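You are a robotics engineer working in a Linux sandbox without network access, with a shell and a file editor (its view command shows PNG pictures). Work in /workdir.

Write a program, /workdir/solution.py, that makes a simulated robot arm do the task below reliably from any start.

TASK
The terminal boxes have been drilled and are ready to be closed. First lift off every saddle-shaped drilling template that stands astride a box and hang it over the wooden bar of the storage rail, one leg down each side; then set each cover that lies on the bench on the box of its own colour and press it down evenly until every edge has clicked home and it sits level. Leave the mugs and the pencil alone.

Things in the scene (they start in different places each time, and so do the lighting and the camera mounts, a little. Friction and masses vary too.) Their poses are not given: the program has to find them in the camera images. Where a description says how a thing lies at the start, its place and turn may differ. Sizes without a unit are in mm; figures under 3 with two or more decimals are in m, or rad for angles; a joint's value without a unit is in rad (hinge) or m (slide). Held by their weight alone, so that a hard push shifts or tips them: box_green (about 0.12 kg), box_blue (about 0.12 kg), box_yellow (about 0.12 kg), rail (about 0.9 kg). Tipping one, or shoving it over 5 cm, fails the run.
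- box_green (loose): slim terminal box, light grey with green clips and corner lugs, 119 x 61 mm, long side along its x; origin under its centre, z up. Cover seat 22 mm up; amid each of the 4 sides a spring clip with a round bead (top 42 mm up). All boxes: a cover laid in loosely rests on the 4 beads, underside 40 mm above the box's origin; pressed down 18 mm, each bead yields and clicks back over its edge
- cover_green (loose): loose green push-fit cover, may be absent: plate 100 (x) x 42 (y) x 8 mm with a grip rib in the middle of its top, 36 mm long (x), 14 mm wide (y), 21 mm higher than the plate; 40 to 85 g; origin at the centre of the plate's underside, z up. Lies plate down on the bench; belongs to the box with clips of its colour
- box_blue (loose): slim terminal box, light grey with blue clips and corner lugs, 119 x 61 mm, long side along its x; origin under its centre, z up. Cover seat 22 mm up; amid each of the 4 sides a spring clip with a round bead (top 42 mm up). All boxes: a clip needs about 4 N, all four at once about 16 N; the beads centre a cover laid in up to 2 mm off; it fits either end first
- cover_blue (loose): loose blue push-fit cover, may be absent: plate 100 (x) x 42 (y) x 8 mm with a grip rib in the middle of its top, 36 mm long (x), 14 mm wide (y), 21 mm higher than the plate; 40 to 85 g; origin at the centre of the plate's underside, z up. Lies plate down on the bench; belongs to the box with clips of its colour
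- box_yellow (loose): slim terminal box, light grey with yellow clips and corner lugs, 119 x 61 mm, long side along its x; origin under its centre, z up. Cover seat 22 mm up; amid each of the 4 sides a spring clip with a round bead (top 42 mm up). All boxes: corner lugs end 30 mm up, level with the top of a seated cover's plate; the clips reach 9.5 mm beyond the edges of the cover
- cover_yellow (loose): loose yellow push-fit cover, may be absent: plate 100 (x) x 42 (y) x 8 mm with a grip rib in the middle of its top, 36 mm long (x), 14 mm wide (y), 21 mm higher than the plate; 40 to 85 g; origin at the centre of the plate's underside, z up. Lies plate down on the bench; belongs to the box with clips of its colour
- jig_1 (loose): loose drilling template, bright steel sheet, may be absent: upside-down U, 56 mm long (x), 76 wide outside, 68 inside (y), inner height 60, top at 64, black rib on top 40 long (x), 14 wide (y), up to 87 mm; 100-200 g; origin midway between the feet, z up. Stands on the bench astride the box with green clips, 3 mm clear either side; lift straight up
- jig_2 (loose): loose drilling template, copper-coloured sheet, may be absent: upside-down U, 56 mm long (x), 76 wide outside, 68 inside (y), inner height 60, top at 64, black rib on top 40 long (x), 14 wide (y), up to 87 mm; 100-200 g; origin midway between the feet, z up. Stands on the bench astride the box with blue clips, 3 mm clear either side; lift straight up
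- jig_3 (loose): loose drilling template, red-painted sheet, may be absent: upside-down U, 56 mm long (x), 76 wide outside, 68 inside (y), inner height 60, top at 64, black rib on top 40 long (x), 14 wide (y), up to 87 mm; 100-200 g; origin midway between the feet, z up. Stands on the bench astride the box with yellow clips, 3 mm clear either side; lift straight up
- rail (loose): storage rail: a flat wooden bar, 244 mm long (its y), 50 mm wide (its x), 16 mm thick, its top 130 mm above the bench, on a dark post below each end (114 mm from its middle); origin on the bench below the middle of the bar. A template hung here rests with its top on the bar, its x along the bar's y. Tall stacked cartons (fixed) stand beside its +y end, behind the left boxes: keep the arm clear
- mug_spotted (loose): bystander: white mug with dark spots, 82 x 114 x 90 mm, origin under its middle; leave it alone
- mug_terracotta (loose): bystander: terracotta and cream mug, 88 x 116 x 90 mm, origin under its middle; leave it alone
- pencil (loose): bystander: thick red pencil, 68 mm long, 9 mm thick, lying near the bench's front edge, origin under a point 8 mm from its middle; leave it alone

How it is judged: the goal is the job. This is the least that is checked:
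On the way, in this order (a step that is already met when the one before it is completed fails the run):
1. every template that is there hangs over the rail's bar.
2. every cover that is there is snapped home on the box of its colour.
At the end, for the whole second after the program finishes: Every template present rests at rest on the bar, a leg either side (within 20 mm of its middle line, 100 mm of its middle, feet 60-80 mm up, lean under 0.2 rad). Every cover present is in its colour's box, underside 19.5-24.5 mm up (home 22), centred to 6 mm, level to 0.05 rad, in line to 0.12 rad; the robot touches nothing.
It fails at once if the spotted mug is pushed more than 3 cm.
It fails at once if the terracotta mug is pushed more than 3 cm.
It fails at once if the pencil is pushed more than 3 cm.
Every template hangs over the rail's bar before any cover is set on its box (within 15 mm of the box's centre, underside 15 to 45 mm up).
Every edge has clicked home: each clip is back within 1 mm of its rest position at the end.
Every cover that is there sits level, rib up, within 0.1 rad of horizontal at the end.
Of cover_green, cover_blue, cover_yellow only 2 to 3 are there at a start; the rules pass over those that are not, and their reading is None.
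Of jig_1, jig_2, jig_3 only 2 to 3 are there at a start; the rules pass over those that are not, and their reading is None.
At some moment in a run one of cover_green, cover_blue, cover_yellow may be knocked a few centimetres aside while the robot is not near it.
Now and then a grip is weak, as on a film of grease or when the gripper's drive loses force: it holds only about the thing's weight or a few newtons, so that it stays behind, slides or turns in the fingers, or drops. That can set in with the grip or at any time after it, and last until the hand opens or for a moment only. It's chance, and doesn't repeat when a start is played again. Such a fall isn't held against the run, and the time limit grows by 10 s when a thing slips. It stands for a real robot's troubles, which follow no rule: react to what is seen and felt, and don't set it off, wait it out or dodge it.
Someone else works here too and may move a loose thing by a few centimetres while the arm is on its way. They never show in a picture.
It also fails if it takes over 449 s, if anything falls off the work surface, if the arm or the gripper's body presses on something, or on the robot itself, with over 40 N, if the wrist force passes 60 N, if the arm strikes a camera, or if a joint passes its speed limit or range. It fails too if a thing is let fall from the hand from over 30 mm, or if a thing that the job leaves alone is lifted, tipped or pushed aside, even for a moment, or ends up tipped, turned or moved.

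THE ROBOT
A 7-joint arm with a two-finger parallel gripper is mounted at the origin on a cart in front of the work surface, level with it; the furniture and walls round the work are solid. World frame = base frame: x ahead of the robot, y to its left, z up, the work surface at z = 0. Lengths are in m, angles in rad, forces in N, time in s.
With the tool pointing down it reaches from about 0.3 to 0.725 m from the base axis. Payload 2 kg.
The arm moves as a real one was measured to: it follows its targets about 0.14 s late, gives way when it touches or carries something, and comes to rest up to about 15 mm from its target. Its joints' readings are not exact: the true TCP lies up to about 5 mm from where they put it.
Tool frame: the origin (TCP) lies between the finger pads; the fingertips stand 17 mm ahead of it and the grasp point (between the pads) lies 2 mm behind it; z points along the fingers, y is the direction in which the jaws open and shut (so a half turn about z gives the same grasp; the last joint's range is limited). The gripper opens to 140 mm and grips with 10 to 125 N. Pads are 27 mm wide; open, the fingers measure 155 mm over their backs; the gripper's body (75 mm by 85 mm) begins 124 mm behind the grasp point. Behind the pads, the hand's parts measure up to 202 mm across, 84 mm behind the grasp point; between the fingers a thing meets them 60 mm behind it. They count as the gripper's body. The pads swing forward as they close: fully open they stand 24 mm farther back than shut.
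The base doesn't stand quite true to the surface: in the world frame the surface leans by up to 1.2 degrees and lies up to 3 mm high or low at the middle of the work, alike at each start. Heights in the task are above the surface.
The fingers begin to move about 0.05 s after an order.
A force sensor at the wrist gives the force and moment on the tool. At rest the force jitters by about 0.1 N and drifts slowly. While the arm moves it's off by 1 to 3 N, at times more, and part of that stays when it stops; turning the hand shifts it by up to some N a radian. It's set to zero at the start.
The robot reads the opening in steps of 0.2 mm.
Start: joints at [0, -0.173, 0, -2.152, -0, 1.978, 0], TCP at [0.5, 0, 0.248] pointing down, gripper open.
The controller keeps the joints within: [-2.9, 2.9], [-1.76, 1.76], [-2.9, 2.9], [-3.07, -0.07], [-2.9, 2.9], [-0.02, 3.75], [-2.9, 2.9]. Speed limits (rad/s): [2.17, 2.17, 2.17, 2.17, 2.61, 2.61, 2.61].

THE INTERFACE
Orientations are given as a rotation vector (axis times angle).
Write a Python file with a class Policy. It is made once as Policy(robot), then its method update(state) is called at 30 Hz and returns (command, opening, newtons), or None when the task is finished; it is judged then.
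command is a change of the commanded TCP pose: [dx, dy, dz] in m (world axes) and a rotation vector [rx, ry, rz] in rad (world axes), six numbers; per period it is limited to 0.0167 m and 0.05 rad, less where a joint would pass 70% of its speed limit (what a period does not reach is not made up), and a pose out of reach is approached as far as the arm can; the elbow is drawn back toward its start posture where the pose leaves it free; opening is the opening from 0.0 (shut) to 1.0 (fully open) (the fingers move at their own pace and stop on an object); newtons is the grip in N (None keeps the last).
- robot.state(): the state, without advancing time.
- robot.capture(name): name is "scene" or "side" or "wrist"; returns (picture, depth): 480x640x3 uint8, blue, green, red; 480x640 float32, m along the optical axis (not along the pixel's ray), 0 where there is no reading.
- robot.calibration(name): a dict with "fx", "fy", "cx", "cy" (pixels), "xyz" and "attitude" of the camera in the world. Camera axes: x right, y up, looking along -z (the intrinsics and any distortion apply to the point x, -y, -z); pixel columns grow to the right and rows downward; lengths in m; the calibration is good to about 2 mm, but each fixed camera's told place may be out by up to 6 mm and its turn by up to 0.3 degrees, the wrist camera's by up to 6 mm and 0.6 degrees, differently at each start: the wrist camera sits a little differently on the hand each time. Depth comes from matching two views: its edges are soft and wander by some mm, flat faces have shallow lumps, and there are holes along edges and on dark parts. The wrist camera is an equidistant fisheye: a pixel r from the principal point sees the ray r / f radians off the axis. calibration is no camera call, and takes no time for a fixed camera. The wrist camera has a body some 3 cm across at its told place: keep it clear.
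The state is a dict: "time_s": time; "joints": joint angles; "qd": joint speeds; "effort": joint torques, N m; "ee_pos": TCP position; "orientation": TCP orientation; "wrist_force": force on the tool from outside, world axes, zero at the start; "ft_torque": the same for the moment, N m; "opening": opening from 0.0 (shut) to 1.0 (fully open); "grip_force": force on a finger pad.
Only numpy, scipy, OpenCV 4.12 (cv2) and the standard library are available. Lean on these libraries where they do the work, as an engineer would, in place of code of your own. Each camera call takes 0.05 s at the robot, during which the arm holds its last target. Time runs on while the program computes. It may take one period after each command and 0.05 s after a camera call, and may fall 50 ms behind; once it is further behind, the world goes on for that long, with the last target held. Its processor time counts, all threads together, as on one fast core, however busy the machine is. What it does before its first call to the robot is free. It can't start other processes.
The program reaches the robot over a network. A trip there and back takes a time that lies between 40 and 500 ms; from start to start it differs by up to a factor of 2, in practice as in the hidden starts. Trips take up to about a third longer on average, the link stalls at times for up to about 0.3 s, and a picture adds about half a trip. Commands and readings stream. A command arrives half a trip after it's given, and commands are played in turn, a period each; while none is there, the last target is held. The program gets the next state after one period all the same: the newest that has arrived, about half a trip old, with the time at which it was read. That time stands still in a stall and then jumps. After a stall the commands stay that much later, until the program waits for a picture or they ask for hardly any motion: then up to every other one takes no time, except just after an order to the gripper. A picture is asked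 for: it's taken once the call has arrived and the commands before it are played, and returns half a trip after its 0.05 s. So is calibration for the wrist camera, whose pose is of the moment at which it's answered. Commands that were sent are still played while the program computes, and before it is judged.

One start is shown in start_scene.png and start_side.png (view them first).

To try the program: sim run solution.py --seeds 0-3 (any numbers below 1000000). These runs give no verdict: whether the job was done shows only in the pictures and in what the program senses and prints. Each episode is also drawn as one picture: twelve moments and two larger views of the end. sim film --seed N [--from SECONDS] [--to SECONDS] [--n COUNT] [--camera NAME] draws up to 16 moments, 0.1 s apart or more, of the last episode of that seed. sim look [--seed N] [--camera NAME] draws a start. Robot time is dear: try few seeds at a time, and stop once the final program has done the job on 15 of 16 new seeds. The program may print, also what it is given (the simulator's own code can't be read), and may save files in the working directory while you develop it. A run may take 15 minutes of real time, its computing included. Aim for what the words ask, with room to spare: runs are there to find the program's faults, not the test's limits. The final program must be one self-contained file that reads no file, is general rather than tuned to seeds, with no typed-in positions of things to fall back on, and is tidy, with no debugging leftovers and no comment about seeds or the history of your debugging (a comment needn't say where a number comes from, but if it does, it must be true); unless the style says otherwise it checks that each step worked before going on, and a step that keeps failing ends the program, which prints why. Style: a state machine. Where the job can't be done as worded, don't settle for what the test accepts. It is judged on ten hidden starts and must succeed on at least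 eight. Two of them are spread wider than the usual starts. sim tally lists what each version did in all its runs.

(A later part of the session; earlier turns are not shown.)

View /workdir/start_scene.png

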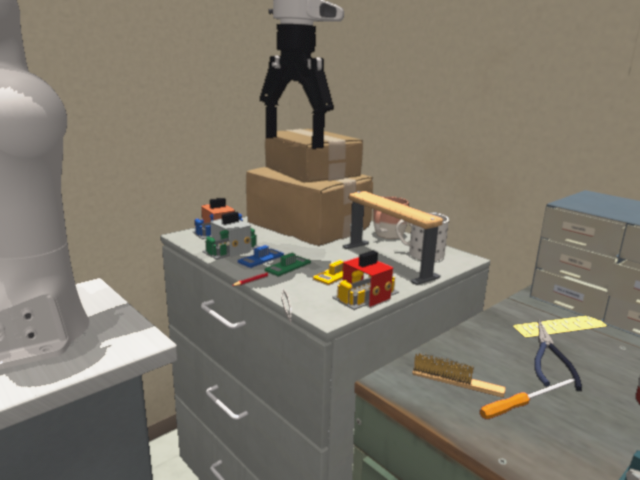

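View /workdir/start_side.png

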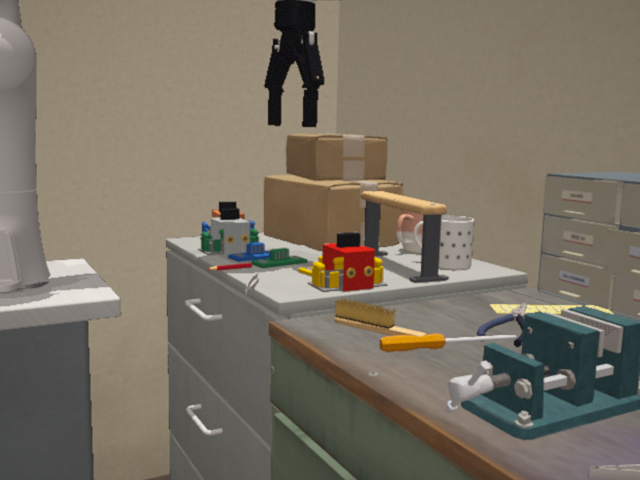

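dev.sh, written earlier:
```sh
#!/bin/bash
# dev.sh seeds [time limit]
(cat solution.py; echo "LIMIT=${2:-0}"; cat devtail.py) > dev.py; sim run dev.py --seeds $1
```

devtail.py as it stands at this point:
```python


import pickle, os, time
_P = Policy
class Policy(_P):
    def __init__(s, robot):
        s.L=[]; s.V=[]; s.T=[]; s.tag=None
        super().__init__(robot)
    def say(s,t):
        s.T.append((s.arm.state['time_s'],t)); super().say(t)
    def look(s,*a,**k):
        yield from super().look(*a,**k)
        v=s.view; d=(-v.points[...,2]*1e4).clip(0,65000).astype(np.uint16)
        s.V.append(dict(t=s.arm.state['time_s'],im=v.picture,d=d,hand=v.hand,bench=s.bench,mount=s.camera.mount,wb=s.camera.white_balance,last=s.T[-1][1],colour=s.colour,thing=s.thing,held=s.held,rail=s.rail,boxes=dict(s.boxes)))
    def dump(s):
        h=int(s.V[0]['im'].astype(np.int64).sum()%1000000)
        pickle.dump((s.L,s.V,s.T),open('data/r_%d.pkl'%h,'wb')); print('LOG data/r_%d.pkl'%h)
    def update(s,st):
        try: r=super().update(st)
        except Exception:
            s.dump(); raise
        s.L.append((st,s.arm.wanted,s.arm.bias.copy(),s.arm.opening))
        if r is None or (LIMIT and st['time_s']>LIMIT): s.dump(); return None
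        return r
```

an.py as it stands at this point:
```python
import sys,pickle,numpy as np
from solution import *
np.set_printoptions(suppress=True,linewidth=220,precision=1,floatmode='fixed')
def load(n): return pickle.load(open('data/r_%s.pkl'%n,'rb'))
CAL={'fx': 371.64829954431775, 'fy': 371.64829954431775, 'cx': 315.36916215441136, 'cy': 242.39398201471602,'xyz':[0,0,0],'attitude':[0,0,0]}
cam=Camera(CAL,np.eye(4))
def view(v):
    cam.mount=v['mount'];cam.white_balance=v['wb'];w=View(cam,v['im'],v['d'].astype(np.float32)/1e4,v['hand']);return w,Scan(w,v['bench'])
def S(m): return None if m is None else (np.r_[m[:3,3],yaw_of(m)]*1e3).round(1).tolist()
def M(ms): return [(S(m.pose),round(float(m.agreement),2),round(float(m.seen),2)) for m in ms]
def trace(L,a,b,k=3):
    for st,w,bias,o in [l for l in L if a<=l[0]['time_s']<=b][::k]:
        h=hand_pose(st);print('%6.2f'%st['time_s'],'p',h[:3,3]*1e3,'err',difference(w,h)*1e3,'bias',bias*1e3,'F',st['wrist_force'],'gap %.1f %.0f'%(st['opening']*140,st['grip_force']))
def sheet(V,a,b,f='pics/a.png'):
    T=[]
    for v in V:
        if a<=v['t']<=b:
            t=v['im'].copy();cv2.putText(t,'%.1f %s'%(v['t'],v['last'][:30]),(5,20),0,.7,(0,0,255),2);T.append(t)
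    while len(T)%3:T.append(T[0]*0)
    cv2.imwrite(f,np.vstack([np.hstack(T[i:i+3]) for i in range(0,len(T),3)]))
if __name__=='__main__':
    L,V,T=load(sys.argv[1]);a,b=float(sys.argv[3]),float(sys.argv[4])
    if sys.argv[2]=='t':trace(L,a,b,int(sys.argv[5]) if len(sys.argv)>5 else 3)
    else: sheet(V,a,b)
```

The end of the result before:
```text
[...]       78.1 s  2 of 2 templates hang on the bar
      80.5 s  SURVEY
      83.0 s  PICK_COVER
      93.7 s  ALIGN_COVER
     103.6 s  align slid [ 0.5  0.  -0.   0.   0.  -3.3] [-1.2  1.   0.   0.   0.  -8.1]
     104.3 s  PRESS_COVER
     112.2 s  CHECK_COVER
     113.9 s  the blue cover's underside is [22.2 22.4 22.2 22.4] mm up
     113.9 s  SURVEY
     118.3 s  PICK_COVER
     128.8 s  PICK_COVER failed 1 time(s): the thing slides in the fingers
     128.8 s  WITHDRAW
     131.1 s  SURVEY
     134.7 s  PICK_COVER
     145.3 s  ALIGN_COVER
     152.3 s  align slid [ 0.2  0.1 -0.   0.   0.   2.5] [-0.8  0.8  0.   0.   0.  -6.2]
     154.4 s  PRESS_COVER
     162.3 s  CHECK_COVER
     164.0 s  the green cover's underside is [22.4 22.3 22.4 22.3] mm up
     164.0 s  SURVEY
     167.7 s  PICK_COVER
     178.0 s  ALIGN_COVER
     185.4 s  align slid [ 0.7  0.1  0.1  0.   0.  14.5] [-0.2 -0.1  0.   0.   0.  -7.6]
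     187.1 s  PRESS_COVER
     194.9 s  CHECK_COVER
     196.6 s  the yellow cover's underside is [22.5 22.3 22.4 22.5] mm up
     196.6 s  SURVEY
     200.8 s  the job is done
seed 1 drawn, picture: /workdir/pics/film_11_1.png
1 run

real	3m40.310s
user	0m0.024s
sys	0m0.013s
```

View /workdir/pics/film_11_1.png

```bash
cd /workdir; wc -l solution.py; ls -la data; df -h . | tail -1; python3 - <<'E'
s=open('devtail.py').read()
s=s.replace("pickle.dump((s.L,s.V,s.T),open('data/r_%d.pkl'%h,'wb'));","[pickle.dump(s.V[i:i+15],open('data/r_%d_%03d.pkl'%(h,i),'wb')) for i in range(0,len(s.V),15)]; pickle.dump((s.L,len(s.V),s.T),open('data/r_%d.pkl'%h,'wb'));")
open('devtail.py','w').write(s)
s=open('an.py').read()
s=s.replace("def load(n): return pickle.load(open('data/r_%s.pkl'%n,'rb'))","""def load(n):
    L,k,T=pickle.load(open('data/r_%s.pkl'%n,'rb'))
    return L,sum((pickle.load(open('data/r_%s_%03d.pkl'%(n,i),'rb')) for i in range(0,k,15)),[]),T""")
open('an.py','w').write(s)
E
rm data/r_*; time ./dev.sh 2-4
```

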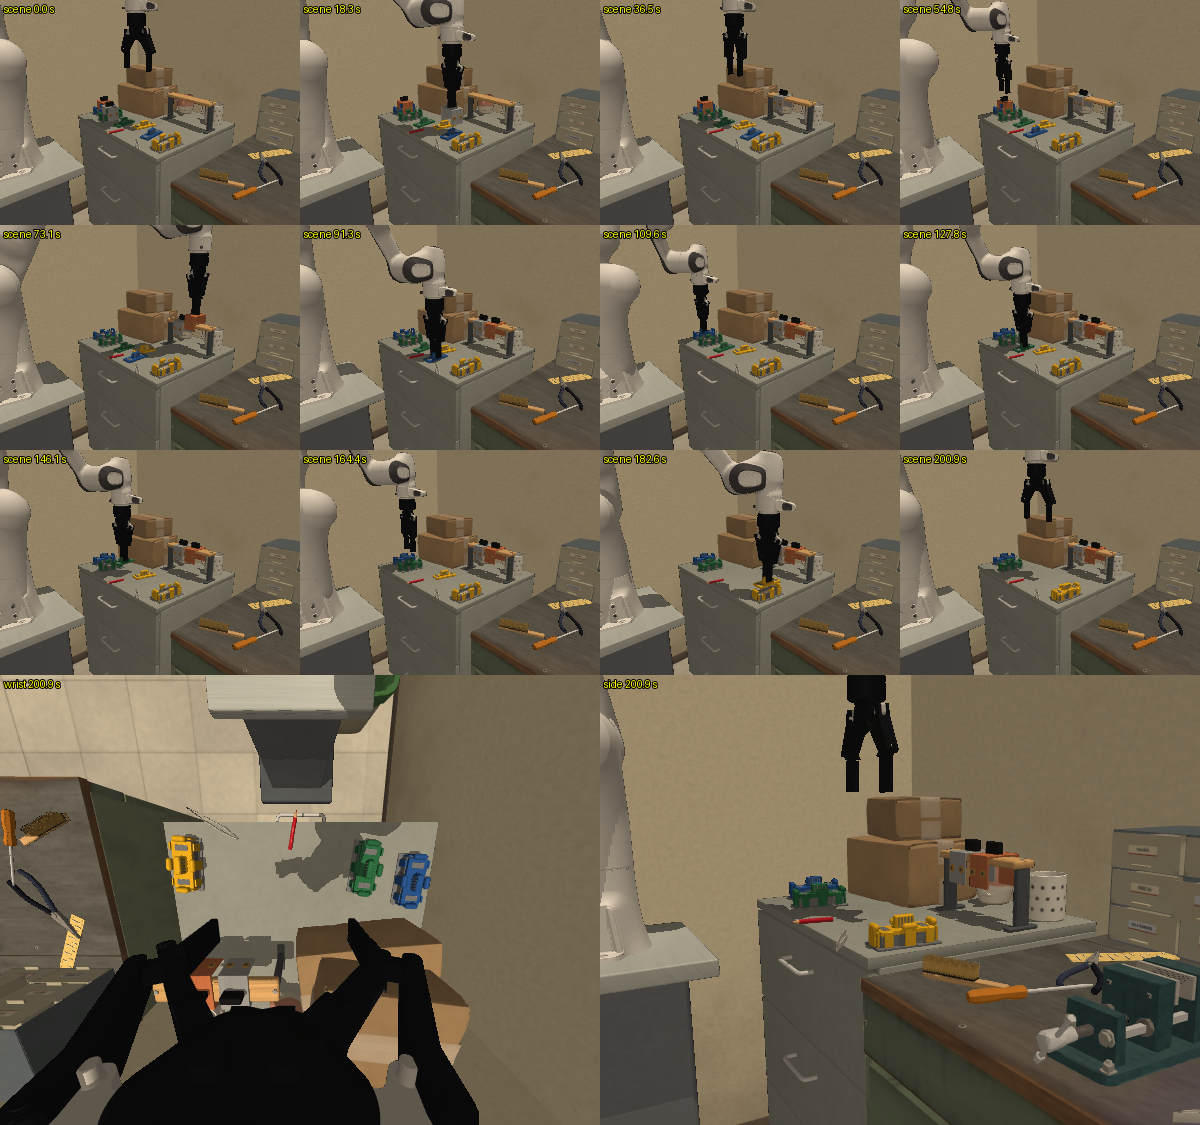

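```text
1118 solution.py
total 213856
drwxr-xr-x 2 agent agent     4096 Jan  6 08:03 .
drwxr-xr-x 4 agent agent     4096 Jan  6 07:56 ..
-rw-r--r-- 1 agent agent  6455988 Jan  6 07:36 p_2209963.pkl
-rw-r--r-- 1 agent agent  6455988 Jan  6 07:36 p_2209977.pkl
-rw-r--r-- 1 agent agent  6455988 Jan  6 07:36 p_2210047.pkl
-rw-r--r-- 1 agent agent  6455988 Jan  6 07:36 p_2210051.pkl
-rw-r--r-- 1 agent agent  6455988 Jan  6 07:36 p_2210055.pkl
-rw-r--r-- 1 agent agent  6455988 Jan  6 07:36 p_2210073.pkl
-rw-r--r-- 1 agent agent 52282189 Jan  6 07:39 q_1093.pkl
-rw-r--r-- 1 agent agent 60825786 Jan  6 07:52 r_828544.pkl
-rw-r--r-- 1 agent agent 67108864 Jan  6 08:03 r_829228.pkl
/dev/vda        252G  2.2G   79G   3% /
seed 2: ran (187.52 s, 8.53 s of it while the program computed)
  peaks (forces smoothed over 0.04 s; joint_speed as a share of its limit): {'wrist_N': 21.98, 'joint_speed': 0.45}; upsets: ['rail was moved 19 mm at 25.0 s', 'cover_yellow knocked at 58.7 s']
  printed:
       0.1 s  CALIBRATE
       2.7 s  SURVEY
       4.5 s  PICK_TEMPLATE
      15.6 s  CARRY_TEMPLATE
      19.5 s  HANG_TEMPLATE
      27.7 s  INSPECT_RAIL
      30.0 s  1 of 2 templates hang on the bar
      32.5 s  SURVEY
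      34.8 s  PICK_TEMPLATE
      46.3 s  CARRY_TEMPLATE
      51.3 s  HANG_TEMPLATE
      60.6 s  INSPECT_RAIL
      63.1 s  2 of 2 templates hang on the bar
      65.5 s  SURVEY
      67.6 s  PICK_COVER
      79.0 s  PICK_COVER failed 1 time(s): the thing slides in the fingers
      79.0 s  WITHDRAW
      81.2 s  SURVEY
      85.3 s  PICK_COVER
      96.6 s  ALIGN_COVER
     104.5 s  align slid [ 0.1 -0.2 -0.   0.   0.  -6. ] [ -0.2  -0.5   0.    0.    0.  -23. ]
     105.2 s  PRESS_COVER
     112.8 s  CHECK_COVER
     114.5 s  the blue cover's underside is [22.3 22.5 22.4 22.5] mm up
     114.5 s  SURVEY
     119.0 s  PICK_COVER
     129.6 s  ALIGN_COVER
     138.0 s  align slid [ 0.2 -0.2 -0.   0.   0.  -6.1] [ -0.4   0.2   0.    0.    0.  -20.2]
     138.7 s  PRESS_COVER
     144.2 s  CHECK_COVER
     145.6 s  the green cover's underside is [22.4 22.4 22.6 22.4] mm up
     145.6 s  SURVEY
     149.2 s  PICK_COVER
     159.9 s  ALIGN_COVER
     168.5 s  align slid [ 0.   0.  -0.   0.   0.   1.2] [-0.4 -0.   0.   0.   0.  -7.6]
     171.0 s  PRESS_COVER
     179.2 s  CHECK_COVER
     180.8 s  the yellow cover's underside is [22.5 22.4 22.6 22.4] mm up
     180.8 s  SURVEY
     185.5 s  the job is done
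    LOG data/r_767398.pkl
seed 3: ran (165.9 s, 8.38 s of it while the program computed)
  peaks (forces smoothed over 0.04 s; joint_speed as a share of its limit): {'wrist_N': 22.79, 'joint_speed': 0.46}; upsets: ['rail was moved 25 mm at 6.3 s', 'cover_yellow knocked at 46.1 s']
  printed:
       0.1 s  CALIBRATE
       2.5 s  SURVEY
       4.3 s  PICK_TEMPLATE
      15.0 s  CARRY_TEMPLATE
      18.5 s  HANG_TEMPLATE
      26.2 s  INSPECT_RAIL
      28.5 s  1 of 3 templates hang on the bar
      30.8 s  SURVEY
      32.9 s  PICK_TEMPLATE
      42.9 s  CARRY_TEMPLATE
      47.0 s  HANG_TEMPLATE
      55.4 s  INSPECT_RAIL
      57.6 s  2 of 3 templates hang on the bar
      59.9 s  SURVEY
      62.1 s  PICK_TEMPLATE
      72.9 s  CARRY_TEMPLATE
      77.8 s  HANG_TEMPLATE
      88.3 s  INSPECT_RAIL
      91.1 s  3 of 3 templates hang on the bar
      93.4 s  SURVEY
      95.9 s  PICK_COVER
     106.5 s  ALIGN_COVER
     116.0 s  align slid [ 0.2 -0.   0.   0.   0.   6.5] [-0.3  0.6  0.   0.   0.  -1.8]
     117.0 s  PRESS_COVER
     122.6 s  CHECK_COVER
     123.8 s  the green cover's underside is [22.1 22.3 22.4 22.3] mm up
     123.8 s  SURVEY
     128.1 s  PICK_COVER
     138.7 s  ALIGN_COVER
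     146.0 s  align slid [ 0.1 -0.2  0.   0.   0.  -4. ] [-0.1 -0.3  0.   0.   0.  -2.9]
     149.9 s  PRESS_COVER
     158.1 s  CHECK_COVER
     159.7 s  the yellow cover's underside is [22.3 22.3 22.3 22.2] mm up
     159.7 s  SURVEY
     163.7 s  the job is done
    LOG data/r_746508.pkl
seed 4: ran (216.77 s, 8.88 s of it while the program computed)
  peaks (forces smoothed over 0.04 s; joint_speed as a share of its limit): {'wrist_N': 23.93, 'joint_speed': 0.46}
  printed:
       0.2 s  CALIBRATE
       3.1 s  SURVEY
       5.2 s  PICK_TEMPLATE
      16.9 s  CARRY_TEMPLATE
      20.5 s  HANG_TEMPLATE
      29.2 s  INSPECT_RAIL
      31.7 s  1 of 3 templates hang on the bar
      34.1 s  SURVEY
      36.8 s  PICK_TEMPLATE
      48.2 s  CARRY_TEMPLATE
      52.6 s  HANG_TEMPLATE
      62.0 s  INSPECT_RAIL
      64.3 s  2 of 3 templates hang on the bar
      66.8 s  SURVEY
      69.6 s  PICK_TEMPLATE
      82.9 s  CARRY_TEMPLATE
      88.2 s  HANG_TEMPLATE
      97.9 s  INSPECT_RAIL
     100.5 s  3 of 3 templates hang on the bar
     103.0 s  SURVEY
     105.7 s  PICK_COVER
     116.9 s  ALIGN_COVER
     124.4 s  align slid [  0.6  -0.7  -0.1   0.    0.  -11.2] [ -1.1   0.8   0.    0.    0.  -16.9]
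     126.3 s  PRESS_COVER
     134.3 s  CHECK_COVER
     136.1 s  the blue cover's underside is [22.2 21.9 22.4 22.3] mm up
     136.1 s  SURVEY
     139.9 s  PICK_COVER
     151.6 s  ALIGN_COVER
     160.9 s  align slid [ 0.2 -0.3 -0.   0.   0.  -7.5] [-0.9  0.5  0.   0.   0.   0.7]
     163.1 s  PRESS_COVER
     171.5 s  CHECK_COVER
     173.3 s  the green cover's underside is [22.3 22.  22.2 22.3] mm up
     173.3 s  SURVEY
     177.9 s  PICK_COVER
     189.1 s  ALIGN_COVER
     196.9 s  align slid [ 0.2 -0.2 -0.   0.   0.   1.9] [ -0.3  -0.3   0.    0.    0.  -22.8]
     200.3 s  PRESS_COVER
     208.5 s  CHECK_COVER
     210.3 s  the yellow cover's underside is [22.3 22.  22.2 22.3] mm up
     210.3 s  SURVEY
     214.7 s  the job is done
    LOG data/r_283012.pkl
seed 2 drawn, picture: /workdir/pics/film_14_2.png
seed 3 drawn, picture: /workdir/pics/film_14_3.png
seed 4 drawn, picture: /workdir/pics/film_14_4.png
3 run

real	4m29.785s
user	0m0.032s
sys	0m0.013s
```

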